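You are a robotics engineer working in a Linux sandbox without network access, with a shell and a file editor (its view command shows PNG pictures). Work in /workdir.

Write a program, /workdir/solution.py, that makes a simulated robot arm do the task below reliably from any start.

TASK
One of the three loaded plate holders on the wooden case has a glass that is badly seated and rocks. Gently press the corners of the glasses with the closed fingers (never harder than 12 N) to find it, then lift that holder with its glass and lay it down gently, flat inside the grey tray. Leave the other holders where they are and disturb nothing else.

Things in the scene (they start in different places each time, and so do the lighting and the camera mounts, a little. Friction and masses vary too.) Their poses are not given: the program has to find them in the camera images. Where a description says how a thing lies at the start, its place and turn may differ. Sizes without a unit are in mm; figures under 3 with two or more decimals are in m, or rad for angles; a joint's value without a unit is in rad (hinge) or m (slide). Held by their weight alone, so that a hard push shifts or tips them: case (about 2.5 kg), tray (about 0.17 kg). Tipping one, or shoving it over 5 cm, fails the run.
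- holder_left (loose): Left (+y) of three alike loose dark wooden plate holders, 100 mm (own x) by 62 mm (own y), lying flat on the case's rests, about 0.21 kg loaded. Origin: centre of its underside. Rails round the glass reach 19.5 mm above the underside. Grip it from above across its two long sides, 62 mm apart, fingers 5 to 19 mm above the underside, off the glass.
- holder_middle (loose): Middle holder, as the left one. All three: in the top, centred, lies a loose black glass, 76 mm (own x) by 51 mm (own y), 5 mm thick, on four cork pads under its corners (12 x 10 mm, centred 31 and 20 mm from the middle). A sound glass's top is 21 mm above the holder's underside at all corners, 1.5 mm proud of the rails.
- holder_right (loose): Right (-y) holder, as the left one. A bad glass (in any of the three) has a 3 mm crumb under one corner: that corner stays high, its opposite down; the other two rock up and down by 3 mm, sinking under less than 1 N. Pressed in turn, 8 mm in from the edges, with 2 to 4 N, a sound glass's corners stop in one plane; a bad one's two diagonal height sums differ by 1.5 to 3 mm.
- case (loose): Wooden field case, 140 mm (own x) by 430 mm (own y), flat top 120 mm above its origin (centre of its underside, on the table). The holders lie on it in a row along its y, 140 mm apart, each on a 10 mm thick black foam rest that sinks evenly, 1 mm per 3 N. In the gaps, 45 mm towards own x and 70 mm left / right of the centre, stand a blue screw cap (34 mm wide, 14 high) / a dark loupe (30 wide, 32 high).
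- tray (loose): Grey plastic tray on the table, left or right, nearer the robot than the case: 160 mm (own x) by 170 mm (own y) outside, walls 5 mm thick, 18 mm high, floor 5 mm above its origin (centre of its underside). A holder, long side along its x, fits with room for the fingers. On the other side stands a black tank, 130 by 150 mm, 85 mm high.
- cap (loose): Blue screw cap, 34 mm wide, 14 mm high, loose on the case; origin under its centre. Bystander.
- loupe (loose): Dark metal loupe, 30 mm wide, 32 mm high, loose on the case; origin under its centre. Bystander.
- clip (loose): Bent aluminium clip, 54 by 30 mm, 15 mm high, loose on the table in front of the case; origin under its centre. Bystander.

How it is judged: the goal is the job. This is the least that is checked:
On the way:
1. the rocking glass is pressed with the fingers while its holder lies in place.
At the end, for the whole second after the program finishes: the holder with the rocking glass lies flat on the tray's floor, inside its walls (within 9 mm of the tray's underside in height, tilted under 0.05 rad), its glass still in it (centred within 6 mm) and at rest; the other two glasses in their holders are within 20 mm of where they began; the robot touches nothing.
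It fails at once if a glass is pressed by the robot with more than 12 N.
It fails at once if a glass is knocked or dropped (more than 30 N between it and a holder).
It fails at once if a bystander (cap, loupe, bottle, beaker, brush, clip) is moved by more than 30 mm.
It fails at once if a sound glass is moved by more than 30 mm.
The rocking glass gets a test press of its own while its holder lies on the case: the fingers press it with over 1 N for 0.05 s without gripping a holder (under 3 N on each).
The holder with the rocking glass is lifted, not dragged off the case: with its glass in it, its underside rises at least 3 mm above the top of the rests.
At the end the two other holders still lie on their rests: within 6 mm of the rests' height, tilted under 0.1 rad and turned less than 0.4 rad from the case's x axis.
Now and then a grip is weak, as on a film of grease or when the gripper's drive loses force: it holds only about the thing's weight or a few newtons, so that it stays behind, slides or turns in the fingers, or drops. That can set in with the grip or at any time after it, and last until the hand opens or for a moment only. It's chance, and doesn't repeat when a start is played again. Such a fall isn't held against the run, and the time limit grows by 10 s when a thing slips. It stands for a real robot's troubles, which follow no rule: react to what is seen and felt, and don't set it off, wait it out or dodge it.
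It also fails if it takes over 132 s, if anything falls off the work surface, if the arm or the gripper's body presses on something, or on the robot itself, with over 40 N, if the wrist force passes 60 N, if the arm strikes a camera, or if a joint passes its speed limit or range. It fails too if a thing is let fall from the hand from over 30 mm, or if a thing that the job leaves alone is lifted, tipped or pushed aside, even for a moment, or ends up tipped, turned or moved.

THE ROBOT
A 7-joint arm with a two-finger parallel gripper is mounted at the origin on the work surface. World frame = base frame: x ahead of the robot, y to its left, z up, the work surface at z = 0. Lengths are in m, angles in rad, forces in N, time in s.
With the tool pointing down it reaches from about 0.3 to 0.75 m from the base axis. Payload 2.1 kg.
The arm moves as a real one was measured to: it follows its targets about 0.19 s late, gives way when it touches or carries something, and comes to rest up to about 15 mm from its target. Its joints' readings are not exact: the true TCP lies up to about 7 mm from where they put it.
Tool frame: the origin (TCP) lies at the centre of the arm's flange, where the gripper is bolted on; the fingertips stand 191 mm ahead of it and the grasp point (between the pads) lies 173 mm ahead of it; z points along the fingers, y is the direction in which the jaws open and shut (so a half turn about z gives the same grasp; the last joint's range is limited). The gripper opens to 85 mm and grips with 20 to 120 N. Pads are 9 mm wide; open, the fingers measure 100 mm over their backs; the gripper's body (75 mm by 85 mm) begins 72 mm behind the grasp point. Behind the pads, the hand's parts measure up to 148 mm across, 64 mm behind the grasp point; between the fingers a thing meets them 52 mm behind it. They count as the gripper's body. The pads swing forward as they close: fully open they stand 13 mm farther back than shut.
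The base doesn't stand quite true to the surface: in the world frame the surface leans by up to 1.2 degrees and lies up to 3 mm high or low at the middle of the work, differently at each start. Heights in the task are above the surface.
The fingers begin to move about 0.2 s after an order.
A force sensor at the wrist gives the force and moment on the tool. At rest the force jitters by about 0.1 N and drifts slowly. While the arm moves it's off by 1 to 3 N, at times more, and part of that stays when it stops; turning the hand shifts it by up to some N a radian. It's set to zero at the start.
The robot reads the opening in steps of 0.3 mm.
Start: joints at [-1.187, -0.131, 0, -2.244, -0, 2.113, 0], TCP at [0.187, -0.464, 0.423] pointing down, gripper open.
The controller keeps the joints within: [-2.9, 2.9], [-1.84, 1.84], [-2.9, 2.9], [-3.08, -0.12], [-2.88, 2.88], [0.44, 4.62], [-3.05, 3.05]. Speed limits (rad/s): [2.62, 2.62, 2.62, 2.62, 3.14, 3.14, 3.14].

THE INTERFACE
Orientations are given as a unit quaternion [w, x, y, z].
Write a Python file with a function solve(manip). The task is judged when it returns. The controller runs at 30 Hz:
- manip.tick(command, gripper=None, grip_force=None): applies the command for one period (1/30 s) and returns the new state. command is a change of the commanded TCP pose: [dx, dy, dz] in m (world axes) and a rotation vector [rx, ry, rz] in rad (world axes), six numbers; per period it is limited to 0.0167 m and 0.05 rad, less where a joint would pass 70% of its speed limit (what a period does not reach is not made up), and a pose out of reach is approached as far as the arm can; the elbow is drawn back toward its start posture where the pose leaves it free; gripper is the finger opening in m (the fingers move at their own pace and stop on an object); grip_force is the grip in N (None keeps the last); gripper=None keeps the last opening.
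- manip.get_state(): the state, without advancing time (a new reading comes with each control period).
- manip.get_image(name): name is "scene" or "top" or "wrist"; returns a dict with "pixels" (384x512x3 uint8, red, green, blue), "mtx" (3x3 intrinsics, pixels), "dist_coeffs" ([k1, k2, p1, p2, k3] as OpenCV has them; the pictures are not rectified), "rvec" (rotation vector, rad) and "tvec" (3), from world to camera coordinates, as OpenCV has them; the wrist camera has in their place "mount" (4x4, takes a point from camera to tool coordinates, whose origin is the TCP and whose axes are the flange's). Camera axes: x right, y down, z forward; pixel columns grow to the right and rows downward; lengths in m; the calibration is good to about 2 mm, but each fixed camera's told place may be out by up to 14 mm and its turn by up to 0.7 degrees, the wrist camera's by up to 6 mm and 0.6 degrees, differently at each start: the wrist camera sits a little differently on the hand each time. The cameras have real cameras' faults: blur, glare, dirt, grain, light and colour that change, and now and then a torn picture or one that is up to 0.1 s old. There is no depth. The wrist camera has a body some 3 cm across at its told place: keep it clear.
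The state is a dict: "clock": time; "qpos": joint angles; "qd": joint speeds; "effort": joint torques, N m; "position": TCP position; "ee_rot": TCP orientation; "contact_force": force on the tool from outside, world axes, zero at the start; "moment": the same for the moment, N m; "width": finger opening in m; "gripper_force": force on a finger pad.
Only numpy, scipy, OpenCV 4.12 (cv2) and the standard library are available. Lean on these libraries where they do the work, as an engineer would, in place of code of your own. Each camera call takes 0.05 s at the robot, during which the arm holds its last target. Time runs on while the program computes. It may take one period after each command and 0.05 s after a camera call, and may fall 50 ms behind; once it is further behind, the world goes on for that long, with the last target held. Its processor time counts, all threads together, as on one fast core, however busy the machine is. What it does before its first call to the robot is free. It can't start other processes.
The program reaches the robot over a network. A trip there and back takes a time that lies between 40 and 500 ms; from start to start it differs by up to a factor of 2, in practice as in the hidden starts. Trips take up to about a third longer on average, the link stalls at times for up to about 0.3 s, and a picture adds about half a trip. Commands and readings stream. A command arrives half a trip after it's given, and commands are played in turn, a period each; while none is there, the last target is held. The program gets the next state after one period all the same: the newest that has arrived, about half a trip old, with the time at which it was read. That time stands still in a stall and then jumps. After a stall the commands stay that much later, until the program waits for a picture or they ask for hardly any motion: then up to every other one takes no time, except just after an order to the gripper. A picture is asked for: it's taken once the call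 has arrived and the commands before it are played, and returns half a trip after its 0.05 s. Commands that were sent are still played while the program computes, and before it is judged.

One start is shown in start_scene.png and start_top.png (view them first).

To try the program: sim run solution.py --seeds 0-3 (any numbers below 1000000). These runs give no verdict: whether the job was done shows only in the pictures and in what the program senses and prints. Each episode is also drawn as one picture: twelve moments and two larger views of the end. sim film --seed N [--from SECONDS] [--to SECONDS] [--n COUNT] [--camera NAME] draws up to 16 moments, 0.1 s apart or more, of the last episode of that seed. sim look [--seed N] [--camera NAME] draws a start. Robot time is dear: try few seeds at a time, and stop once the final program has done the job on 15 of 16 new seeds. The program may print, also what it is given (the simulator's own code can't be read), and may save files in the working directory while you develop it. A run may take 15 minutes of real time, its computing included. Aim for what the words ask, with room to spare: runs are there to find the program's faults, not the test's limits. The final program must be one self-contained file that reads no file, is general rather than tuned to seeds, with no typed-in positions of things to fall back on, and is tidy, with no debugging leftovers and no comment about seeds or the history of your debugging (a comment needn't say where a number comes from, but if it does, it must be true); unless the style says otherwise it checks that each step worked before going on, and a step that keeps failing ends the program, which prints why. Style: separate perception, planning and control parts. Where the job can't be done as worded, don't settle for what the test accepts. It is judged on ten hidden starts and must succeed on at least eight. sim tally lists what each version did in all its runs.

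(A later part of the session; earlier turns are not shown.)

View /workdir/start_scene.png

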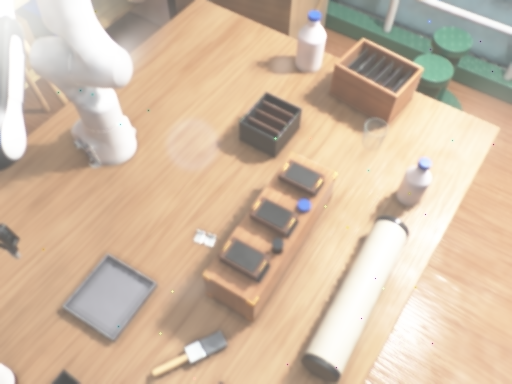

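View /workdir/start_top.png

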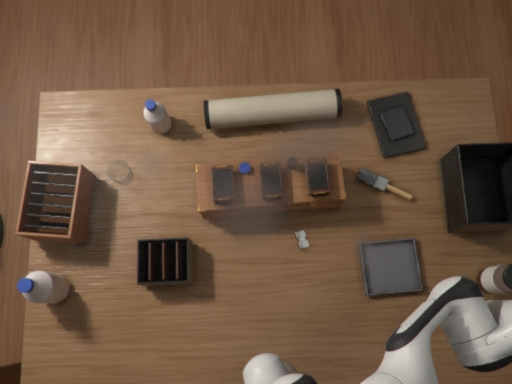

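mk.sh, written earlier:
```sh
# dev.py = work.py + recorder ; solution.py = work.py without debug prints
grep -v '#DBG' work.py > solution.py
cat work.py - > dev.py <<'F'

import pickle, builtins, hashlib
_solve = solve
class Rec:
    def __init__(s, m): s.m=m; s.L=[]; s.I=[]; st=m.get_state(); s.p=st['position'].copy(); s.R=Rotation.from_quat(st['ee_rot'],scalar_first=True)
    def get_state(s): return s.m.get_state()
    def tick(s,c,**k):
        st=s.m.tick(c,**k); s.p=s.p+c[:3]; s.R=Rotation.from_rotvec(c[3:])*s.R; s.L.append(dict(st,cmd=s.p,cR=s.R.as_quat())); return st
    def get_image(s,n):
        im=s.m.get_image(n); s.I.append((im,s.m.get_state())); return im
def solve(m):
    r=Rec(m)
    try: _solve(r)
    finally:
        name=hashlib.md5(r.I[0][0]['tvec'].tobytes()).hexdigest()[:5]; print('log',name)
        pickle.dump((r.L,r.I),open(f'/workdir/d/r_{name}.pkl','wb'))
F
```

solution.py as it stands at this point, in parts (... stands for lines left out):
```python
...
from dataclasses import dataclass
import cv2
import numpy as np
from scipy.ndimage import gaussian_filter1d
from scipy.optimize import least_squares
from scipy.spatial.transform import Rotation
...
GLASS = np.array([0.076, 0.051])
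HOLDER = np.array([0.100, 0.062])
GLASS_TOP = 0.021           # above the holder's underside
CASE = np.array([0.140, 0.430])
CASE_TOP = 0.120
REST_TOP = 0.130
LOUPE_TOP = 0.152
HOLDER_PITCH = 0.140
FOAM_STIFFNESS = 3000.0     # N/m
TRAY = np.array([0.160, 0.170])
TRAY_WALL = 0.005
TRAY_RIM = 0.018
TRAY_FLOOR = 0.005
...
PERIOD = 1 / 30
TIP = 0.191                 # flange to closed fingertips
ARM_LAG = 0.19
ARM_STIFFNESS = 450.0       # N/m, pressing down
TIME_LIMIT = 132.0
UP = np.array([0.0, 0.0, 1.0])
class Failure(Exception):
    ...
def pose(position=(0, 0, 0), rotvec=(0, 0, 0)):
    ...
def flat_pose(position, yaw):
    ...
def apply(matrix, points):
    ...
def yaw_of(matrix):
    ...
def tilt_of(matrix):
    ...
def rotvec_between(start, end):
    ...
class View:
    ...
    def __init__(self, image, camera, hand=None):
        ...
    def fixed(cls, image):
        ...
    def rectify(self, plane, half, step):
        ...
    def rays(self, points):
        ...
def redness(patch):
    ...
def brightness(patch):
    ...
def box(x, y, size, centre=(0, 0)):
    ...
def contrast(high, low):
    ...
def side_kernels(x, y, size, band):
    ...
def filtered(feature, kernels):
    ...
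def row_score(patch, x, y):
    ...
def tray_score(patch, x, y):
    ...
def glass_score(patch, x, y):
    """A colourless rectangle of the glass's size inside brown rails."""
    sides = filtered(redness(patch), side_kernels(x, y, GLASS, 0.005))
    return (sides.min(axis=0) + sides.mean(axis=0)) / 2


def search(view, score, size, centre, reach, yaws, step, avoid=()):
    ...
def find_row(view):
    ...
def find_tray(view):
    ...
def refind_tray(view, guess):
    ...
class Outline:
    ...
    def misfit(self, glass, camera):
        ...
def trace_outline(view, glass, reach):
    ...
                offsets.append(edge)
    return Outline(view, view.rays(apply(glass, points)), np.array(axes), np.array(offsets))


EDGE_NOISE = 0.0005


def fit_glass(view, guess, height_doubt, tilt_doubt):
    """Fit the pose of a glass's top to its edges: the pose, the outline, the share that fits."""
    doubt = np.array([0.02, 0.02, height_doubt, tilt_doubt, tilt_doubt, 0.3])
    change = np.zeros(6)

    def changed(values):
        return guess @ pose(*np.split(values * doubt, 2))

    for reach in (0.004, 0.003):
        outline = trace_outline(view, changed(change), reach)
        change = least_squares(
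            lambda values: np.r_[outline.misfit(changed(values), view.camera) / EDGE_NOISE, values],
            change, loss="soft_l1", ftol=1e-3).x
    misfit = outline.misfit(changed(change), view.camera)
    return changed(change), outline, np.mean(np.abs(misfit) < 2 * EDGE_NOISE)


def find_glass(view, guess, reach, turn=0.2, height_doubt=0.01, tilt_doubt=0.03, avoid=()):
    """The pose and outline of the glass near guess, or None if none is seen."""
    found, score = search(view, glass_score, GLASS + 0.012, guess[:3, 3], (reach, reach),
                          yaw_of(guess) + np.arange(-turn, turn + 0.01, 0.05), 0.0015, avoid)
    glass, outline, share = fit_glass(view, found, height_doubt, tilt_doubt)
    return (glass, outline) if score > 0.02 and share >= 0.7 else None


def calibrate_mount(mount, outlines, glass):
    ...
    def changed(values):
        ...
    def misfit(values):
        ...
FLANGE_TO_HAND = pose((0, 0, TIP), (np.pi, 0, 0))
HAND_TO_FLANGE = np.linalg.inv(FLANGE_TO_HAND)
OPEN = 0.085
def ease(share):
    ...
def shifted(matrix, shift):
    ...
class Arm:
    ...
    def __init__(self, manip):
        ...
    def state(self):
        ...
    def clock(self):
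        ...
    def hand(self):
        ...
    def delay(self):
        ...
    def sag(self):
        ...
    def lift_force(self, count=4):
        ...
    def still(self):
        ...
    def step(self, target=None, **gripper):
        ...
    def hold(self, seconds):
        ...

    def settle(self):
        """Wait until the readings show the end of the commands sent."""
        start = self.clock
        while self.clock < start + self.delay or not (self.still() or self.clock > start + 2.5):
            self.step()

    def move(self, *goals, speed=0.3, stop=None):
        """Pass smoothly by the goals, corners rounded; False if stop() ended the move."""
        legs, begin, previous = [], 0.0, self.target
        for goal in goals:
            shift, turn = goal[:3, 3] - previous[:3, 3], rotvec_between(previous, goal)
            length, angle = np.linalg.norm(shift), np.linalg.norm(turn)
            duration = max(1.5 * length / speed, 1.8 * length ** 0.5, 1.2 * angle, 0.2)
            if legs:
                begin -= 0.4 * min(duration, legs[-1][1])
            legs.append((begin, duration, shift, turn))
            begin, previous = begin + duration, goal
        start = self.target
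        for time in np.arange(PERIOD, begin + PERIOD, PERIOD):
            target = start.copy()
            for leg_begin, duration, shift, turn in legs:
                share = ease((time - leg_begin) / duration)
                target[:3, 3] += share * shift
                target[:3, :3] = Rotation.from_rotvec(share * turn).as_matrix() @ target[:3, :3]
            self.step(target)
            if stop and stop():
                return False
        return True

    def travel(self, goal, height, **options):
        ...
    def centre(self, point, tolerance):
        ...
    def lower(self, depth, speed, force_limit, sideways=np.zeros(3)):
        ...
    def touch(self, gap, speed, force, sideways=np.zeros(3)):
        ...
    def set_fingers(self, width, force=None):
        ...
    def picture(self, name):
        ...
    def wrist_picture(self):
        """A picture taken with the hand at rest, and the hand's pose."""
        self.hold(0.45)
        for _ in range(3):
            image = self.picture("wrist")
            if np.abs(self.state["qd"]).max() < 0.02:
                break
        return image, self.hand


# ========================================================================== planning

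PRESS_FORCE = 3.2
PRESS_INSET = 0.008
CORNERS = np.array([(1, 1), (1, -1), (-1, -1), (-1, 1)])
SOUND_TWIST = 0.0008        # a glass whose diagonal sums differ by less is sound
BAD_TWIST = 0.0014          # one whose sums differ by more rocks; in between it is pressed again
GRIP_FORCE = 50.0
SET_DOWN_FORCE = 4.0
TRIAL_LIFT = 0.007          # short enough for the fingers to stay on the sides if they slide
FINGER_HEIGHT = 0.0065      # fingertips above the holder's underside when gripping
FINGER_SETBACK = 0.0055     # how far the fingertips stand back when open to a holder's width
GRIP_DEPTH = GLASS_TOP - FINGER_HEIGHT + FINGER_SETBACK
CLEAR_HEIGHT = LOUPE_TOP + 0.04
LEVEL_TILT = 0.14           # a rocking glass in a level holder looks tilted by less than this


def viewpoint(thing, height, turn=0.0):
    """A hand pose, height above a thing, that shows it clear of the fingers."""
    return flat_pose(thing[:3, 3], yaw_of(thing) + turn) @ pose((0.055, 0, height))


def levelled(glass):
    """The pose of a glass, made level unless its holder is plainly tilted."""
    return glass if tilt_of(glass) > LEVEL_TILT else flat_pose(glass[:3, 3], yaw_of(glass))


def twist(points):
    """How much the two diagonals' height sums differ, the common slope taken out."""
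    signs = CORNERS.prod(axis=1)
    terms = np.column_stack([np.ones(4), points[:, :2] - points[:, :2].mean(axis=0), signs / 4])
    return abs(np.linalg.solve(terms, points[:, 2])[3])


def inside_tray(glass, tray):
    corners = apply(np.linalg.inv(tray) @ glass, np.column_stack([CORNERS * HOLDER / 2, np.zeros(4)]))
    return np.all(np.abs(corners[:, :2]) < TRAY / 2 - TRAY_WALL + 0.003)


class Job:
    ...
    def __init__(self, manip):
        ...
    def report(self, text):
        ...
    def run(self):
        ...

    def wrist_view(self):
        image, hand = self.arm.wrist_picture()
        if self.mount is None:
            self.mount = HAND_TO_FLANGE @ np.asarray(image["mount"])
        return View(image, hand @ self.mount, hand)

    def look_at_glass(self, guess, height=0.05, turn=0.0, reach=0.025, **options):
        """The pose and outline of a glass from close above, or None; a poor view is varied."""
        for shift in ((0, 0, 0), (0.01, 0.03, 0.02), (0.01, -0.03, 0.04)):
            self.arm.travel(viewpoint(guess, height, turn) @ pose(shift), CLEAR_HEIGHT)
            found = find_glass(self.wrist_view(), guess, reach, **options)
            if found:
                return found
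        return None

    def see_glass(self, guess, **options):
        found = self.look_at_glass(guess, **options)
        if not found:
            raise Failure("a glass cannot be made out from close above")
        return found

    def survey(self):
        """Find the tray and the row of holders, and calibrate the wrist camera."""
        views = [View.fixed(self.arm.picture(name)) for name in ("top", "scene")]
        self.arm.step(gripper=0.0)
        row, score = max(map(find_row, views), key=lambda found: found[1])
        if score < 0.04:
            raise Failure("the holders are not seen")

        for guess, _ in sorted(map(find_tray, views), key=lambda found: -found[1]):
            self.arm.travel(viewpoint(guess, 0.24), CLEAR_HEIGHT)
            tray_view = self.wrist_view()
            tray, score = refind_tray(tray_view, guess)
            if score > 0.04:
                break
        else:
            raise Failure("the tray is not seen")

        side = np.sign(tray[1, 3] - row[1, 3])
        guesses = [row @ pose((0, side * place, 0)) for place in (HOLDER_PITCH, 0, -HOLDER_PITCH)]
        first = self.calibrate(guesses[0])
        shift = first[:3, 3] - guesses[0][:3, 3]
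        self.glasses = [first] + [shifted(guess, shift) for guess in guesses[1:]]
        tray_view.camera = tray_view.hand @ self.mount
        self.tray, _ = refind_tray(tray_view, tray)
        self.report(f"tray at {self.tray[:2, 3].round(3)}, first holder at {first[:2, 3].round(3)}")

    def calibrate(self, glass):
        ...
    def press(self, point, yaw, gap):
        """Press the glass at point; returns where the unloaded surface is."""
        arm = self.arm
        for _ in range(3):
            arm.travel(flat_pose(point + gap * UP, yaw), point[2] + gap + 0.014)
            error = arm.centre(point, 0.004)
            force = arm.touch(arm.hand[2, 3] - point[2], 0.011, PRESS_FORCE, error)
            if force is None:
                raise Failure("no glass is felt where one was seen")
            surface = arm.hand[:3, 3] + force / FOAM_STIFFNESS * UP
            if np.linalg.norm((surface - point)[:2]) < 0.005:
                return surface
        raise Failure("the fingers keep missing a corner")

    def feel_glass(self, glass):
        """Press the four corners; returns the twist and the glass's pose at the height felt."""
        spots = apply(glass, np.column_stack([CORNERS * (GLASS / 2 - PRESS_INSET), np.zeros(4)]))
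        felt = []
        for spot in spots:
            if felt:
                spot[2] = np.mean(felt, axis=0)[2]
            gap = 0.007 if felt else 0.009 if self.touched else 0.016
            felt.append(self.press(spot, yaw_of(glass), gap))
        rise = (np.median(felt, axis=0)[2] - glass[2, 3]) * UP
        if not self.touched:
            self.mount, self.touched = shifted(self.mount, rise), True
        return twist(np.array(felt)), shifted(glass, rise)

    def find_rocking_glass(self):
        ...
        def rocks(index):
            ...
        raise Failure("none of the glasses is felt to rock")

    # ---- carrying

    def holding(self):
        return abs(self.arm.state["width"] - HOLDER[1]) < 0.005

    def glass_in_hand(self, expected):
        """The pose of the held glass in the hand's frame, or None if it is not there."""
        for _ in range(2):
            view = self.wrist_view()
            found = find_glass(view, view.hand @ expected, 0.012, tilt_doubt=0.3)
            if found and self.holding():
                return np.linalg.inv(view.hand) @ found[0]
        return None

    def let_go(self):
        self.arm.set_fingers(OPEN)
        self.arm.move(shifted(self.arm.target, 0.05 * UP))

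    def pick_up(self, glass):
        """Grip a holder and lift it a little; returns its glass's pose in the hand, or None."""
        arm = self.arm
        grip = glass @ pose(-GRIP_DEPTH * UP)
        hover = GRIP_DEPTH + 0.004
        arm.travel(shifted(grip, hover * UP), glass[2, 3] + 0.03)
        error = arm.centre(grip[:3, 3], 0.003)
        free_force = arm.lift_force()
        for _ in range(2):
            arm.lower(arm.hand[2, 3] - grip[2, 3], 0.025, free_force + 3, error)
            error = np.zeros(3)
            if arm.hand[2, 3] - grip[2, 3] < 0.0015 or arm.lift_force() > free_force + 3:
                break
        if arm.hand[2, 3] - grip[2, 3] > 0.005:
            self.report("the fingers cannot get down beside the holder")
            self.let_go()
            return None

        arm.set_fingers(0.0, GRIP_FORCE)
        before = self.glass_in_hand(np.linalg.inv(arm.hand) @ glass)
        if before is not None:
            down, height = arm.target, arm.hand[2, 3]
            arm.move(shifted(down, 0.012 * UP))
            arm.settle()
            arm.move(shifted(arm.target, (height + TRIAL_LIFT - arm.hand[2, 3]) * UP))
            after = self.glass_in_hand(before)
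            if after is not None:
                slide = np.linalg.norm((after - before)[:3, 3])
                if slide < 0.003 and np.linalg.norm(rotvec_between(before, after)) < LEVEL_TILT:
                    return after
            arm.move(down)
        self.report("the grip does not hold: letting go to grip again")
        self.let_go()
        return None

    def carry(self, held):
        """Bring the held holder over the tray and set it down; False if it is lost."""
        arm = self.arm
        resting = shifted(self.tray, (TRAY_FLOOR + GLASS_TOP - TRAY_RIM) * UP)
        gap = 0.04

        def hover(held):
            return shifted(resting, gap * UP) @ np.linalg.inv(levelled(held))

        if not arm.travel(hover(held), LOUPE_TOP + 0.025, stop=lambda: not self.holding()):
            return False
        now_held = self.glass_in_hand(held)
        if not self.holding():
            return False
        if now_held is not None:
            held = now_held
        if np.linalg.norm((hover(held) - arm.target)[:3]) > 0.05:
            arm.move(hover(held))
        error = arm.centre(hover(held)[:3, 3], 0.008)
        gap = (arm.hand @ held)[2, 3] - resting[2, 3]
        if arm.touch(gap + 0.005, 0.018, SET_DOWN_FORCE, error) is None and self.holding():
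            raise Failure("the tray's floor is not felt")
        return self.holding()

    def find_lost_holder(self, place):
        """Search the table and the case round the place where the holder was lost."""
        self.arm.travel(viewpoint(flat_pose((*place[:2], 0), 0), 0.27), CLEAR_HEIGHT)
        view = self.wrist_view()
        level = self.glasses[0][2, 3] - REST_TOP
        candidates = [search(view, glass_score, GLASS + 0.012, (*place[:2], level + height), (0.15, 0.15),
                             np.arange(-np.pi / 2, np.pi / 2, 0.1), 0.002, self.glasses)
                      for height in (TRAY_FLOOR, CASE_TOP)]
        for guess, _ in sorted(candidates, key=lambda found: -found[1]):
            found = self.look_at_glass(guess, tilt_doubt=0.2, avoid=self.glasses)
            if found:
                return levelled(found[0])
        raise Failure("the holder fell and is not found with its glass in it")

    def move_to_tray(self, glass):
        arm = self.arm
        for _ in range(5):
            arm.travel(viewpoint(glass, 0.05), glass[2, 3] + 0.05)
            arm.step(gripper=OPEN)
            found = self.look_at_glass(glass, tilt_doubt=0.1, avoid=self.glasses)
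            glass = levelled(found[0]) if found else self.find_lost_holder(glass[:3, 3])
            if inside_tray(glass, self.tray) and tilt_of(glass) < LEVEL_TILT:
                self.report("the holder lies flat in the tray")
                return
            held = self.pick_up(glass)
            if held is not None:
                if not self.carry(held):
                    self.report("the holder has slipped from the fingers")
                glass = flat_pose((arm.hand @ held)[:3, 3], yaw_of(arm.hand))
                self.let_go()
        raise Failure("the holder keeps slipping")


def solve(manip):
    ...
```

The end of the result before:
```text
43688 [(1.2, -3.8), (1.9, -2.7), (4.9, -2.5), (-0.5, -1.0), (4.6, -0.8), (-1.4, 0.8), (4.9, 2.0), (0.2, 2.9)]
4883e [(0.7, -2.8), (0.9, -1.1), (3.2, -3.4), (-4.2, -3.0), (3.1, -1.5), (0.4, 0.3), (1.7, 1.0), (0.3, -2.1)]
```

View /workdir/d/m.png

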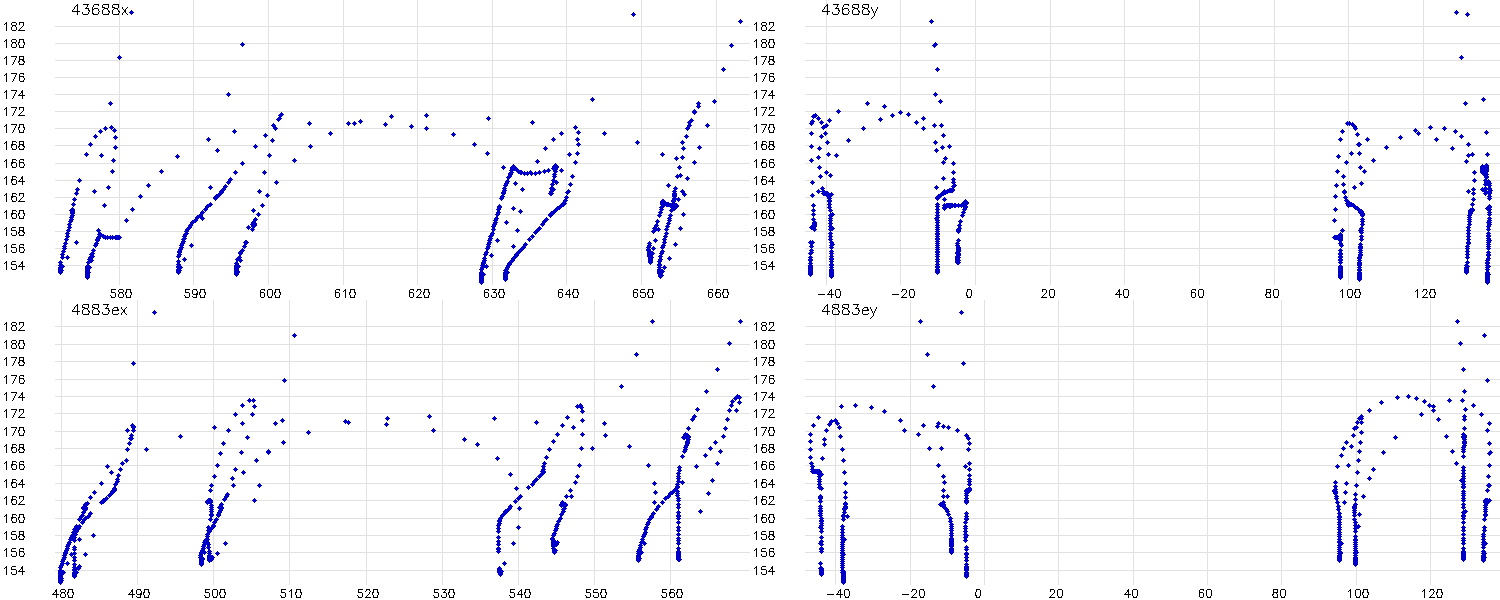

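```bash
cd /workdir; python3 - <<'E'
s=open('work.py').read()
def rep(a,b):
    global s
    assert s.count(a)==1,a
    s=s.replace(a,b)
def between(a,b,new):
    global s
    i=s.index(a);j=s.index(b,i);s=s[:i]+new+s[j:]
rep("def fit_glass(view, guess, height_doubt, tilt_doubt):","def fit_glass(view, guess, tilt_doubt):")
rep("[0.02, 0.02, height_doubt, tilt_doubt, tilt_doubt, 0.3]","[0.02, 0.02, 0.01, *tilt_doubt, 0.3]")
rep("def find_glass(view, guess, reach, turn=0.2, height_doubt=0.01, tilt_doubt=0.03, avoid=()):","def find_glass(view, guess, reach, tilt_doubt=(0.03, 0.03), avoid=()):")
rep("np.arange(-turn, turn + 0.01, 0.05)","np.arange(-0.2, 0.21, 0.05)")
rep("fit_glass(view, found, height_doubt, tilt_doubt)","fit_glass(view, found, tilt_doubt)")
rep("""    sides = filtered(redness(patch), side_kernels(x, y, GLASS, 0.005))
    return (sides.min(axis=0) + sides.mean(axis=0)) / 2""","""    sides = filtered(redness(patch), side_kernels(x, y, GLASS, 0.005))
    return 0.75 * sides.min(axis=0) + 0.25 * sides.mean(axis=0)""")
rep("def move(self, *goals, speed=0.3, stop=None):","def move(self, *goals, speed=0.35, acceleration=1.8, stop=None):")
rep("1.8 * length ** 0.5","(6 * length / acceleration) ** 0.5")
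between("def viewpoint(","def levelled",'''def viewpoint(thing, height, turn=0.0, ahead=0.055):
    """A hand pose above a thing, and ahead of it so that closed fingers do not hide it."""
    return flat_pose(thing[:3, 3], yaw_of(thing) + turn) @ pose((ahead, 0, height))


''')
between("    def look_at_glass(","    def see_glass",'''    def go_to(self, goal):
        """Move the empty hand; for all but short ways, above everything on the case."""
        far = np.linalg.norm((goal - self.arm.target)[:2, 3]) > 0.03
        self.arm.travel(goal, CLEAR_HEIGHT if far else goal[2, 3])

    def look_at_glass(self, guess, height=0.05, turn=0.0, ahead=0.055, reach=0.025, **options):
        """The pose and outline of a glass from close above, or None; a poor view is varied."""
        for shift in ((0, 0, 0), (0, 0.02, 0.02), (0, -0.02, 0.05)):
            self.go_to(viewpoint(guess, height, turn, ahead) @ pose(shift))
            found = find_glass(self.wrist_view(), guess, reach, **options)
            if found:
                return found
        return None

''')
rep("self.arm.travel(viewpoint(guess, 0.24), CLEAR_HEIGHT)","self.go_to(viewpoint(guess, 0.24))")
between("        for _ in range(3):\n            arm.travel(flat_pose(point + gap","            if force is None",'''        outward = np.r_[point[:2], 0] / np.linalg.norm(point[:2])
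        aim = point + INWARD_SWING * gap * outward
        for _ in range(3):
            arm.travel(flat_pose(point + gap * UP, yaw), point[2] + gap + 0.012)
            error = arm.centre(aim, 0.005)
            force = arm.touch(arm.hand[2, 3] - point[2], 0.012, PRESS_FORCE, error)
''')
rep("""            if np.linalg.norm((surface - point)[:2]) < 0.005:
                return surface
""","""            miss = np.r_[(surface - point)[:2], 0]
            if np.linalg.norm(miss) < 0.0055:
                return surface
            aim = aim - miss
""")
rep("gap = 0.007 if felt else 0.009 if self.touched else 0.016","gap = 0.009 if self.touched or felt else 0.016")
rep("PRESS_INSET = 0.008\n","PRESS_INSET = 0.008\nINWARD_SWING = 0.2          # friction in the wrist draws the fingertips in as they come down\n")
rep("GRIP_FORCE = 50.0\n","GRIP_FORCE = 50.0\nLEAST_WEIGHT = 1.3          # a loaded holder weighs about 2 N\n")
rep("return abs(self.arm.state[\"width\"] - HOLDER[1]) < 0.005","return (GLASS[1] + HOLDER[1]) / 2 - 0.002 < self.arm.state[\"width\"] < HOLDER[1] + 0.005")
between("    def glass_in_hand(","    def carry(",'''    def glass_in_hand(self, expected):
        """The pose of the held glass in the hand's frame, or None if it cannot be made out."""
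        view = self.wrist_view()
        found = find_glass(view, view.hand @ expected, 0.012, tilt_doubt=(0.02, 0.3))
        return np.linalg.inv(view.hand) @ found[0] if found else None

    def let_go(self):
        self.arm.set_fingers(OPEN)
        self.arm.move(shifted(self.arm.target, 0.06 * UP))

    def reach_round(self, glass):
        """Bring the open fingers down beside a holder; returns whether they got there."""
        arm = self.arm
        grip = glass @ pose(-GRIP_DEPTH * UP)
        self.go_to(shifted(grip, (GRIP_DEPTH + 0.004) * UP))
        error = arm.centre(grip[:3, 3], 0.005)
        force_limit = arm.lift_force() + 3
        for _ in range(2):
            arm.lower(arm.hand[2, 3] - grip[2, 3], 0.025, force_limit, error)
            error = np.r_[(grip - arm.hand)[:2, 3], 0]
            if arm.hand[2, 3] - grip[2, 3] < 0.0015 or arm.lift_force() > force_limit:
                break
        if np.linalg.norm(error) > 0.002:
            arm.move(shifted(arm.target, error))
            arm.settle()
        print('   grip', np.round((arm.hand - grip)[:3, 3] * 1e3, 1), arm.lift_force() - force_limit + 3)  #DBG
        return arm.hand[2, 3] - grip[2, 3] < 0.005

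    def pick_up(self, glass):
        """Grip a holder and lift it a little; returns its glass's pose in the hand, or None."""
        arm = self.arm
        if not self.reach_round(glass):
            self.report("the fingers cannot get down beside the holder")
            return None
        free_force = arm.lift_force()
        arm.set_fingers(0.0, GRIP_FORCE)
        expected = np.linalg.inv(arm.hand) @ glass
        before = self.glass_in_hand(expected)
        if not self.holding():
            self.report("the fingers have not closed on the holder's sides")
            return None

        down, height = arm.target, arm.hand[2, 3]
        arm.move(shifted(down, 0.012 * UP))
        arm.settle()
        arm.move(shifted(arm.target, (height + TRIAL_LIFT - arm.hand[2, 3]) * UP))
        after = self.glass_in_hand(expected)
        arm.hold(3 * PERIOD)
        weight = free_force - arm.lift_force()
        compared = before is not None and after is not None
        print('   lift', arm.hand[2, 3] - height, weight, compared and (np.round((after - before)[:3, 3] * 1e3, 1), rotvec_between(before, after).round(3)), arm.state['gripper_force'], arm.state['width'])  #DBG
        firm = self.holding() and arm.state["gripper_force"] > GRIP_FORCE / 2
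        if firm and weight > LEAST_WEIGHT and not (compared and slipped(before, after)):
            return expected if after is None else after
        self.report("the grip does not hold: letting go to grip again")
        arm.move(down)
        return None

''')
rep("def inside_tray(",'''def slipped(before, after):
    """Whether two poses of a glass in the hand show a slide or a turn about the jaws' axis."""
    slide = np.linalg.norm((after - before)[:3, 3])
    return slide > 0.003 or abs(rotvec_between(before, after)[1]) > LEVEL_TILT


def inside_tray(''')
rep("if not arm.travel(hover(held), LOUPE_TOP + 0.025, stop=lambda: not self.holding()):",
    "clear = self.glasses[0][2, 3] + 0.028\n        if not arm.travel(hover(held), clear, acceleration=1.0, stop=lambda: not self.holding()):")
rep("self.arm.travel(viewpoint(flat_pose((*place[:2], 0), 0), 0.27), CLEAR_HEIGHT)","self.go_to(viewpoint(flat_pose((*place[:2], 0), 0), 0.27))")
rep("self.look_at_glass(guess, tilt_doubt=0.2, avoid=self.glasses)","self.look_at_glass(guess, ahead=0, tilt_doubt=(0.2, 0.2), avoid=self.glasses)")
between("        arm = self.arm\n        for _ in range(5):\n            arm.travel(viewpoint","        raise Failure(\"the holder keeps",'''        arm = self.arm
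        arm.move(shifted(arm.target, 0.03 * UP))
        arm.step(gripper=OPEN)
        self.go_to(viewpoint(glass, 0.05, ahead=0))
        arm.hold(0.4)
        for _ in range(5):
            found = self.look_at_glass(glass, ahead=0, tilt_doubt=(0.1, 0.1), avoid=self.glasses)
            glass = levelled(found[0]) if found else self.find_lost_holder(glass[:3, 3])
            if inside_tray(glass, self.tray) and tilt_of(glass) < LEVEL_TILT:
                self.report("the holder lies flat in the tray")
                return
            held = self.pick_up(glass)
            if held is not None:
                if not self.carry(held):
                    self.report("the holder has slipped from the fingers")
                glass = flat_pose((arm.hand @ held)[:3, 3], yaw_of(arm.hand))
            self.let_go()
''')
open('work.py','w').write(s)
E
sh mk.sh; sim run dev.py --seeds 3-6 | cut -c1-170
```

```text
seed 3: ran (50.38 s, 0.12 s of it while the program computed)
  peaks (forces smoothed over 0.04 s; joint_speed as a share of its limit): {'wrist_N': 5.61, 'joint_speed': 0.35}
  printed:
       tray [0.4665 0.3182 0.018 ] [0.4714 0.3366 0.018 ] 0.1779497
       glass [0.652  0.138  0.1584] 0.001 [-0.004 -0.001] 0.13 1.0
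       glass [0.6506 0.14   0.1586] 0.005 [ 0.004 -0.009] 0.136 1.0
       glass [0.6513 0.1397 0.1584] 0.001 [0.008 0.003] 0.156 1.0
       calib [-0.3 -0.9  0. ] [-0.0001  0.0034  0.0009] 0.00019653886736433618 [0.6505035  0.13860709 0.15834615]
      14.0 s  tray at [0.472 0.334], first holder at [0.651 0.139]
       press 17.8667 [-2.1  1.4  0. ] [ 1.94 -0.68  2.  ] 3.97 6.0
       press 22.1167 [-2.4  2.   0. ] [-1.02  0.15 -2.38] 3.24 7.2
       press 26.1167 [-2.5  1.3  0. ] [ 1.15 -0.64 -2.87] 3.11 4.3
       press 30.25 [ 1.9 -1.5  0. ] [-2.03 -1.07 -1.66] 3.25 7.2
      30.2 s  glass 1: diagonals differ by 1.86 mm
       glass [0.6505 0.1384 0.1581] -0.002 [-0.036  0.001] 0.157 1.0
       grip [ 0.1 -0.3  0.3] 0.13076133866986162
       glass [0.6503 0.1372 0.1563] -0.001 [-0.048 -0.005] 0.161 1.0
       glass [0.6519 0.1376 0.161 ] -0.001 [-0.057 -0.004] 0.157 1.0
       lift 0.004737457166113096 2.129754500322592 (array([ 0. ,  0. , -0.1]), array([-0.003, -0.001, -0.   ])) 54.083184376358986 0.059213999999999996
       glass [0.4685 0.3313 0.0586] 0.066 [-0.033 -0.009] 0.143 1.0
       held [ 0.1 -0.1 -0.2] [-0.001  0.003 -0.001]
       down [ 0.00041715 -0.00281256  0.00313137] 0.009556973229877752
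       glass [0.4721 0.3307 0.0304] 0.073 [-0.017 -0.005] 0.139 1.0
      48.9 s  the holder lies flat in the tray
    log 049b6
seed 4: ran (81.91 s, 0.18 s of it while the program computed)
  peaks (forces smoothed over 0.04 s; joint_speed as a share of its limit): {'wrist_N': 5.04, 'joint_speed': 0.55}
  printed:
       tray [ 0.354 -0.222  0.018] [ 0.369 -0.228  0.018] 0.17548132
       glass [ 0.6106 -0.0442  0.1514] -0.092 [0.027 0.007] 0.13 1.0
       glass [ 0.6099 -0.0429  0.1528] -0.087 [ 0.069 -0.016] 0.13 1.0
       glass [ 0.6103 -0.0426  0.1523] -0.093 [ 0.076 -0.003] 0.128 1.0
       calib [ 0.2 -1.  -1. ] [0.0016 0.0032 0.0003] 0.00018026653089928645 [ 0.60991839 -0.04361992  0.15129845]
      12.4 s  tray at [ 0.369 -0.228], first holder at [ 0.61  -0.044]
       press 15.9833 [-1.5  2.   0. ] [ 1.7  -1.32  5.59] 5.04 7.1
       press 19.3667 [-1.7  4.7  0. ] [-2.33  0.45  0.26] 3.01 7.6
       press 22.5 [-1.6  0.2  0. ] [ 1.25 -0.32  0.54] 2.99 4.1
       press 25.9167 [-2.1  0.7  0. ] [-2.1  -1.14  0.2 ] 3.08 7.3
      25.9 s  glass 1: diagonals differ by 0.04 mm
       glass [0.6298 0.0937 0.1568] -0.093 [0.045 0.001] 0.12 1.0
       press 32.0083 [1.7 0.4 0. ] [ 1.4  -0.92 -0.44] 3.48 8.6
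       press 35.35 [-2.7  4.1  0. ] [-0.24  0.04  0.21] 2.78 5.1
       press 38.575 [-2.4  3.8  0. ] [ 1.86 -0.83  0.56] 3.22 3.8
       press 41.875 [1.9 1.4 0. ] [-2.25 -1.78  0.28] 2.59 5.9
      41.9 s  glass 2: diagonals differ by 0.07 mm
       glass [0.6356 0.233  0.1574] -0.097 [0.03  0.002] 0.113 1.0
       press 47.0833 [-2.6 -0.5  0. ] [ 2.53 -0.44  1.27] 3.79 4.9
       press 51.1167 [-2.7  4.   0. ] [ 1.35  0.49 -2.03] 3.18 5.1
       press 54.25 [-3.1  1.9  0. ] [ 2.41 -1.68 -0.79] 2.55 2.3
       press 58.7333 [2.3 2.6 0. ] [-0.52 -2.08 -0.76] 3.29 7.9
      58.7 s  glass 3: diagonals differ by 2.21 mm
       glass [0.6349 0.2331 0.157 ] -0.1 [0.001 0.008] 0.154 1.0
       grip [0.2 0.2 0.3] 0.03443341185718207
       glass [0.6344 0.2333 0.1556] -0.095 [-0.018  0.003] 0.16 1.0
       glass [0.6359 0.2339 0.1606] -0.097 [-0.025  0.002] 0.162 1.0
       lift 0.005046387281972098 2.360554753694222 (array([-0.,  0., -0.]), array([-0.002,  0.001, -0.001])) 54.261616099283856 0.059213999999999996
       glass [ 0.3654 -0.2258  0.0605] -0.005 [ 0.008 -0.005] 0.133 1.0
       held [0.3 0.1 0.2] [-0.007  0.007 -0.   ]
       down [0.0021635  0.00080754 0.00566898] 0.0074821920089860675
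       glass [ 0.3691 -0.2275  0.036 ] -0.009 [0.022 0.014] 0.112 1.0
      80.4 s  the holder lies flat in the tray
    log 14862
seed 5: ran (93.21 s, 0.2 s of it while the program computed)
  peaks (forces smoothed over 0.04 s; joint_speed as a share of its limit): {'wrist_N': 5.49, 'joint_speed': 0.57}
  printed:
       tray [ 0.3369 -0.2871  0.018 ] [ 0.345  -0.2943  0.018 ] 0.18534338
       glass [ 0.5675 -0.0778  0.1478] -0.063 [0.007 0.003] 0.15 1.0
       glass [ 0.5624 -0.0817  0.1483] -0.06 [ 0.    -0.007] 0.142 1.0
       glass [ 0.5634 -0.0784  0.1486] -0.061 [ 0.018 -0.   ] 0.144 1.0
       calib [ 2.9 -2.5  0.6] [-0.0015  0.0012 -0.0004] 0.0001477112296313591 [ 0.56616807 -0.08137251  0.14888561]
      13.5 s  tray at [ 0.345 -0.297], first holder at [ 0.566 -0.081]
       press 17.5083 [1.1 2.  0. ] [ 0.87 -0.86  4.16] 3.54 8.3
       press 21.3417 [-1.7  4.6  0. ] [-2.29  0.66 -0.41] 2.75 6.8
       press 25.8583 [-0.9  0.3  0. ] [-0.14  0.01 -0.34] 3.52 7.3
       press 29.575 [-2.   1.5  0. ] [-2.13 -1.34  0.12] 3.14 7.5
      29.6 s  glass 1: diagonals differ by 0.04 mm
       glass [0.5641 0.0599 0.1561] -0.062 [ 0.002 -0.   ] 0.127 1.0
       press 35.375 [-3.2  0.2  0. ] [ 1.12 -0.82 -0.75] 2.94 2.9
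       press 39.825 [-1.8  3.9  0. ] [-1.48 -0.34 -0.45] 2.78 6.8
       press 44.3583 [-1.5  4.4  0. ] [ 0.25 -0.48 -0.59] 3.44 7.2
       press 47.9833 [-0.7  1.7  0. ] [-0.2  -2.02  0.31] 2.65 6.7
      48.0 s  glass 2: diagonals differ by 0.28 mm
       glass [0.5695 0.1949 0.1593] -0.062 [-0.008 -0.004] 0.104 1.0
       press 53.7667 [-3.3 -0.2  0. ] [ 2.39 -0.26  1.55] 4.33 5.0
       press 59.6417 [-1.4 -0.2  0. ] [-1.08 -0.41 -2.94] 3.19 6.1
       press 64.325 [-2.4  3.1  0. ] [ 0.58 -1.29 -2.02] 3.09 6.6
       press 68.2667 [2.3 3.1 0. ] [-0.9  -2.52 -0.64] 2.22 5.1
      68.3 s  glass 3: diagonals differ by 2.01 mm
       glass [0.5693 0.1942 0.1588] -0.065 [-0.028 -0.03 ] 0.15 1.0
       grip [ 0.2 -0.2  0.4] -0.2532851811801464
       glass [0.5692 0.1932 0.1568] -0.065 [-0.035 -0.011] 0.152 1.0
       glass [0.5708 0.1938 0.1618] -0.066 [-0.047 -0.014] 0.153 1.0
       lift 0.005130557909287098 1.9512945094257086 (array([-0. ,  0. , -0.1]), array([-0.   , -0.004, -0.001])) 53.93969842521528 0.059213999999999996
       glass [ 0.3415 -0.2942  0.061 ] -0.104 [-0.025 -0.028] 0.148 1.0
       held [-0.2  0.1  0.6] [-0.    -0.001  0.002]
       down [ 0.00091959  0.00103532 -0.00125275] 0.006972247864214021
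       glass [ 0.3453 -0.2966  0.0258] -0.107 [-0.021 -0.034] 0.137 1.0
      91.5 s  the holder lies flat in the tray
    log 57ca7
seed 6: ran (73.73 s, 0.13 s of it while the program computed)
  peaks (forces smoothed over 0.04 s; joint_speed as a share of its limit): {'wrist_N': 9.06, 'joint_speed': 0.52}
  printed:
       tray [ 0.3407 -0.3517  0.018 ] [ 0.3494 -0.3478  0.018 ] 0.15721305
       glass [ 0.5642 -0.1584  0.159 ] -0.035 [0.008 0.   ] 0.081 1.0
       glass [ 0.5609 -0.1548  0.1598] -0.034 [ 0.005 -0.012] 0.075 1.0
       glass [ 0.5635 -0.1546  0.1593] -0.038 [ 0.018 -0.006] 0.109 1.0
       calib [-1.6 -2.9 -2.3] [ 0.0027  0.002  -0.0015] 0.00016567579653624202 [ 0.56143628 -0.15744161  0.15676329]
      13.8 s  tray at [ 0.347 -0.351], first holder at [ 0.561 -0.157]
       press 19.1167 [-1.   2.7  0. ] [-0.68 -0.03 -0.68] 3.27 7.3
       press 22.825 [2.8 3.3 0. ] [-2.03  1.02  0.  ] 2.3 5.9
       press 26.3167 [-0.9  1.6  0. ] [ 0.47 -1.2   0.57] 2.69 4.6
       press 29.8083 [-1.8  1.2  0. ] [-2.07 -0.57  0.51] 2.63 6.4
      29.8 s  glass 1: diagonals differ by 0.09 mm
       glass [ 0.5777 -0.026   0.1597] -0.05 [-0.009 -0.006] 0.092 1.0
       press 36.6667 [-0.2 -1.4  0. ] [ 0.31 -1.59 -1.05] 2.76 8.0
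       press 41.4333 [-2.2  3.9  0. ] [-2.35 -0.08 -2.06] 3.35 8.1
       press 46.2417 [-1.4 -0.4  0. ] [ 0.28 -0.04 -0.88] 3.38 6.9
       press 50.1667 [-2.3  1.2  0. ] [-2.11 -1.7  -0.41] 2.76 6.8
      50.2 s  glass 2: diagonals differ by 1.80 mm
       glass [ 0.5771 -0.0262  0.1592] -0.037 [-0.034  0.004] 0.096 1.0
       grip [ 0.2 -1.   0.4] 0.22204992711995208
       glass [ 0.5771 -0.0274  0.1567] -0.047 [-0.03   0.005] 0.111 1.0
       glass [ 0.5782 -0.0275  0.1599] -0.047 [-0.034  0.009] 0.11 0.96
       lift 0.003688565475024025 2.472373761094617 (array([-0. , -0.1, -0.4]), array([-0.005,  0.002,  0.   ])) 54.88912871966022 0.058935999999999995
       glass [ 0.3441 -0.3472  0.059 ] 0.096 [-0.019 -0.024] 0.091 1.0
       held [ 0.3  0.2 -0. ] [ 0.009 -0.005  0.003]
       down [0.00327078 0.00071788 0.0085327 ] 0.012361091525833548
       glass [ 0.3497 -0.3508  0.036 ] 0.094 [ 0.005 -0.007] 0.091 1.0
      72.1 s  the holder lies flat in the tray
    log 9ff94
seed 3 drawn, picture: /workdir/pics/film_9_3.png
seed 4 drawn, picture: /workdir/pics/film_9_4.png
seed 5 drawn, picture: /workdir/pics/film_9_5.png
seed 6 drawn, picture: /workdir/pics/film_9_6.png
4 run
```

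```bash
cd /workdir; sed -i 's/0.009 if self.touched or felt else 0.016/0.009 if self.touched or felt else 0.02/' work.py; sh mk.sh; sim run dev.py --seeds 7-12 > d/o.txt; grep -v -e '  press' -e '   tray' d/o.txt | cut -c1-170
```

```text
seed 7: ran (70.53 s, 0.22 s of it while the program computed)
  peaks (forces smoothed over 0.04 s; joint_speed as a share of its limit): {'wrist_N': 4.4, 'joint_speed': 0.54}
  printed:
       glass [ 0.6503 -0.0736  0.157 ] -0.064 [0.003 0.01 ] 0.14 1.0
       glass [ 0.6519 -0.07    0.1574] -0.062 [ 0.011 -0.012] 0.147 1.0
       glass [ 0.6516 -0.0717  0.1572] -0.065 [0.016 0.001] 0.165 1.0
       calib [-1.1  0.3 -0.9] [ 0.0019  0.0041 -0.0003] 0.00017612733361484917 [ 0.64988904 -0.07114093  0.15619679]
      14.1 s  tray at [ 0.425 -0.295], first holder at [ 0.65  -0.071]
      29.1 s  glass 1: diagonals differ by 0.16 mm
       glass [0.6681 0.0689 0.1615] -0.068 [ 0.004 -0.004] 0.147 1.0
      47.9 s  glass 2: diagonals differ by 2.09 mm
       glass [0.6671 0.0691 0.1618] -0.067 [-0.038 -0.021] 0.165 1.0
       grip [ 0.  -0.3  0.4] 0.052418695930233294
       glass [0.6669 0.0681 0.1597] -0.069 [-0.044 -0.011] 0.158 1.0
       glass [0.6688 0.0683 0.1648] -0.07 [-0.053 -0.011] 0.155 1.0
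       lift 0.005255767562549946 2.1976620384468624 (array([-0. , -0. , -0.1]), array([-0.   , -0.001, -0.001])) 54.496979750711034 0.058935999999999995
       glass [ 0.4228 -0.2923  0.0594] 0.094 [-0.028 -0.027] 0.131 1.0
       held [ 0.3  0.1 -0.2] [-0.004 -0.001 -0.   ]
       down [0.00142062 0.00237599 0.00094273] 0.008322019724935
       glass [ 0.4269 -0.2924  0.0275] 0.093 [-0.018 -0.001] 0.139 1.0
      68.9 s  the holder lies flat in the tray
    log 0ca7f
seed 8: ran (93.42 s, 0.18 s of it while the program computed)
  peaks (forces smoothed over 0.04 s; joint_speed as a share of its limit): {'wrist_N': 7.83, 'joint_speed': 0.36}
  printed:
       glass [0.5132 0.1428 0.1539] 0.04 [0.015 0.006] 0.15 1.0
       glass [0.5135 0.1474 0.1548] 0.045 [ 0.041 -0.01 ] 0.137 1.0
       glass [0.5143 0.1453 0.1547] 0.037 [0.053 0.002] 0.151 1.0
       calib [-1.9  0.2 -0.2] [-0.0001  0.003   0.0004] 0.00015271167620958467 [0.51196685 0.14528219 0.15453656]
      15.2 s  tray at [0.309 0.318], first holder at [0.512 0.145]
      33.1 s  glass 1: diagonals differ by 0.02 mm
       glass [0.5051 0.0059 0.153 ] 0.04 [0.017 0.007] 0.131 1.0
      49.6 s  glass 2: diagonals differ by 0.10 mm
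       glass [ 0.5156 -0.1384  0.1559] 0.037 [0.011 0.008] 0.133 1.0
      69.1 s  glass 3: diagonals differ by 2.08 mm
       glass [ 0.5148 -0.1407  0.1571] 0.036 [-0.007  0.002] 0.141 1.0
       grip [0.4 0.5 0.4] -0.1393084613676807
       glass [ 0.515  -0.1416  0.1544] 0.039 [-0.02 -0.  ] 0.143 1.0
       glass [ 0.5164 -0.1421  0.1588] 0.04 [-0.029  0.002] 0.143 1.0
       lift 0.0044479443633399784 2.257466255891785 (array([ 0., -0., -0.]), array([-0.   , -0.001,  0.001])) 54.361616992391646 0.058935999999999995
       glass [0.3063 0.3142 0.06  ] 0.144 [-0.004  0.   ] 0.136 1.0
       held [ 0.2 -0.3 -0.3] [ 0.007  0.004 -0.001]
       down [0.00261371 0.00091587 0.00446883] 0.011550978695865473
       glass [0.3125 0.3191 0.0308] 0.142 [ 0.009 -0.009] 0.123 1.0
      91.8 s  the holder lies flat in the tray
    log 9b53f
seed 9: ran (83.46 s, 0.18 s of it while the program computed)
  peaks (forces smoothed over 0.04 s; joint_speed as a share of its limit): {'wrist_N': 6.24, 'joint_speed': 0.53}
  printed:
       glass [ 0.6556 -0.1214  0.1552] 0.041 [-0.     0.013] 0.113 1.0
       glass [ 0.6497 -0.1196  0.1548] 0.041 [ 0.002 -0.008] 0.116 1.0
       glass [ 0.6528 -0.1181  0.1549] 0.041 [0.044 0.007] 0.123 1.0
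       calib [-0.2 -3.8 -1. ] [ 0.0012  0.0034 -0.002 ] 0.00025279342007077793 [ 0.65214776 -0.12218805  0.15359658]
      12.4 s  tray at [ 0.401 -0.306], first holder at [ 0.652 -0.122]
      27.6 s  glass 1: diagonals differ by 0.19 mm
       glass [0.6448 0.0147 0.153 ] 0.041 [0.012 0.006] 0.122 1.0
      43.3 s  glass 2: diagonals differ by 0.05 mm
       glass [0.6504 0.1606 0.1545] 0.036 [0.007 0.001] 0.118 1.0
      60.9 s  glass 3: diagonals differ by 2.04 mm
       glass [0.6497 0.1603 0.1536] 0.037 [-0.002  0.001] 0.116 1.0
       grip [ 0.1 -0.3  0.3] 0.08499899912986786
       glass [0.6495 0.1589 0.1524] 0.028 [0.001 0.002] 0.103 1.0
       glass [0.6508 0.1592 0.1566] 0.028 [-0.007  0.003] 0.106 1.0
       lift 0.004405952140742381 2.397834991362181 (array([ 0.1, -0. , -0.2]), array([-0.003, -0.001, -0.   ])) 54.33709495846415 0.059213999999999996
       glass [ 0.3985 -0.3024  0.0584] -0.141 [ 0.006 -0.005] 0.069 1.0
       held [ 0.2  0.3 -0.7] [-0.003 -0.007  0.005]
       down [0.00224117 0.00215293 0.00787959] 0.00998332560986806
       glass [ 0.4029 -0.3034  0.0355] -0.138 [ 0.028 -0.005] 0.096 1.0
      81.9 s  the holder lies flat in the tray
    log 03f1f
seed 10: ran (62.93 s, 0.13 s of it while the program computed)
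  peaks (forces smoothed over 0.04 s; joint_speed as a share of its limit): {'wrist_N': 5.96, 'joint_speed': 0.47}
  printed:
       glass [ 0.6595 -0.1769  0.1517] -0.085 [0.01  0.013] 0.138 1.0
       glass [ 0.6658 -0.1685  0.1519] -0.078 [ 0.031 -0.019] 0.134 1.0
       glass [ 0.6644 -0.1731  0.1515] -0.088 [ 0.029 -0.001] 0.135 1.0
       calib [-2.6  1.1 -2.4] [0.0084 0.0107 0.0036] 0.0002805330470415802 [ 0.65989233 -0.17028485  0.14893117]
      12.9 s  tray at [ 0.429 -0.321], first holder at [ 0.66 -0.17]
      29.7 s  glass 1: diagonals differ by 1.75 mm
       glass [ 0.6595 -0.1702  0.1543] -0.078 [-0.002 -0.003] 0.144 1.0
       grip [0.  0.6 0.5] 0.3686437892652541
       glass [ 0.6598 -0.1705  0.1532] -0.081 [-0.011 -0.009] 0.144 1.0
       glass [ 0.6606 -0.1709  0.154 ] -0.081 [-0.014 -0.009] 0.126 1.0
       lift 0.004701288071051912 2.719711515995506 (array([-0.5, -0. , -3.9]), array([0.002, 0.003, 0.001])) 58.56789670593571 0.058657999999999995
      40.5 s  the grip does not hold: letting go to grip again
       glass [ 0.6597 -0.1707  0.1541] -0.081 [ 0.007 -0.002] 0.143 1.0
       grip [0.2 0.8 0.4] -0.23705347437331925
       glass [ 0.6599 -0.1707  0.1524] -0.082 [-0.01  -0.012] 0.139 1.0
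       glass [ 0.6617 -0.1712  0.1572] -0.083 [-0.018 -0.011] 0.141 1.0
       lift 0.005162952013084365 2.34504060009901 (array([ 0.2, -0. , -0.3]), array([ 0.001,  0.   , -0.001])) 54.06681561077676 0.059213999999999996
       glass [ 0.4253 -0.3186  0.0596] -0.044 [ 0.013 -0.012] 0.129 1.0
       held [0.1 0.1 0.4] [-0.003  0.01   0.002]
       down [0.00093886 0.00183117 0.00339592] 0.010531409947484763
       glass [ 0.4292 -0.3195  0.0307] -0.05 [ 0.026 -0.   ] 0.115 1.0
      61.3 s  the holder lies flat in the tray
    log 47d38
seed 11: ran (56.23 s, 0.06 s of it while the program computed)
  peaks (forces smoothed over 0.04 s; joint_speed as a share of its limit): {'wrist_N': 5.58, 'joint_speed': 0.35}
  printed:
       glass [0.6102 0.0545 0.1512] -0.111 [ 0.005 -0.   ] 0.115 1.0
       glass [0.6047 0.0649 0.1502] -0.105 [ 0.005 -0.015] 0.108 1.0
       glass [0.6094 0.0608 0.151 ] -0.111 [0.014 0.001] 0.118 1.0
       calib [-4.6 -2.8  1.1] [-0.0046  0.0058  0.0022] 0.00020507171957308626 [0.60361085 0.05776546 0.15192531]
      15.1 s  tray at [0.38  0.246], first holder at [0.604 0.058]
      33.3 s  glass 1: diagonals differ by 1.85 mm
       glass [0.6033 0.0575 0.1545] -0.111 [-0.015  0.003] 0.132 1.0
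       grip [ 0.2 -0.2  0.4] 0.2529029188333922
       glass [0.6032 0.0559 0.1521] -0.108 [-0.037 -0.001] 0.143 1.0
       glass [0.6052 0.0561 0.1579] -0.11 [-0.047  0.001] 0.139 1.0
       lift 0.00576698234114198 1.8405906844102287 (array([-0.,  0.,  0.]), array([-0.002, -0.   , -0.001])) 54.24530416991176 0.059213999999999996
       glass [0.3772 0.2442 0.0603] 0.106 [-0.024 -0.01 ] 0.11 1.0
       held [ 0.4 -0.1 -0.7] [-0.011 -0.001 -0.   ]
       down [-0.00032675 -0.00107529 -0.00240087] 0.006448451183998033
       glass [0.3789 0.2452 0.0244] 0.103 [-0.014  0.003] 0.093 1.0
      54.8 s  the holder lies flat in the tray
    log 2b682
seed 12: ran (48.21 s, 0.18 s of it while the program computed)
  peaks (forces smoothed over 0.04 s; joint_speed as a share of its limit): {'wrist_N': 5.25, 'joint_speed': 0.57}
  printed:
       glass [ 0.593  -0.1195  0.1618] -0.085 [-0.024  0.018] 0.109 1.0
       glass [ 0.5932 -0.1205  0.1618] -0.08 [-0.009 -0.002] 0.132 1.0
       glass [ 0.5928 -0.1198  0.1625] -0.086 [-0.003  0.005] 0.123 1.0
       calib [ 0.8 -0.  -0.2] [ 0.0005  0.0008 -0.001 ] 9.982063028286456e-05 [ 0.59333591 -0.11988864  0.16168295]
      11.7 s  tray at [ 0.409 -0.346], first holder at [ 0.593 -0.12 ]
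      28.7 s  glass 1: diagonals differ by 2.24 mm
       glass [ 0.5934 -0.1208  0.1612] -0.085 [-0.023  0.023] 0.113 1.0
       grip [0.1 0.2 0.6] -0.006296409115503554
       glass [ 0.5931 -0.1207  0.1593] -0.081 [-0.032  0.006] 0.128 1.0
       glass [ 0.5955 -0.1212  0.1656] -0.08 [-0.043  0.005] 0.129 1.0
       lift 0.006336590825493177 2.3545570179465556 (array([-0., -0.,  0.]), array([ 0.002, -0.   ,  0.001])) 54.85739863186609 0.058935999999999995
       glass [ 0.4066 -0.3427  0.0587] -0.148 [-0.029  0.006] 0.112 1.0
       held [-0.   0.1 -0.1] [-0.011 -0.009 -0.003]
       down [0.0008514  0.00265633 0.00890928] 0.007455825586566524
       glass [ 0.4105 -0.3435  0.0352] -0.156 [-0.011  0.016] 0.108 1.0
      46.7 s  the holder lies flat in the tray
    log bb748
seed 7 drawn, picture: /workdir/pics/film_15_7.png
seed 8 drawn, picture: /workdir/pics/film_15_8.png
seed 9 drawn, picture: /workdir/pics/film_15_9.png
seed 10 drawn, picture: /workdir/pics/film_15_10.png
seed 11 drawn, picture: /workdir/pics/film_15_11.png
seed 12 drawn, picture: /workdir/pics/film_15_12.png
6 run
```

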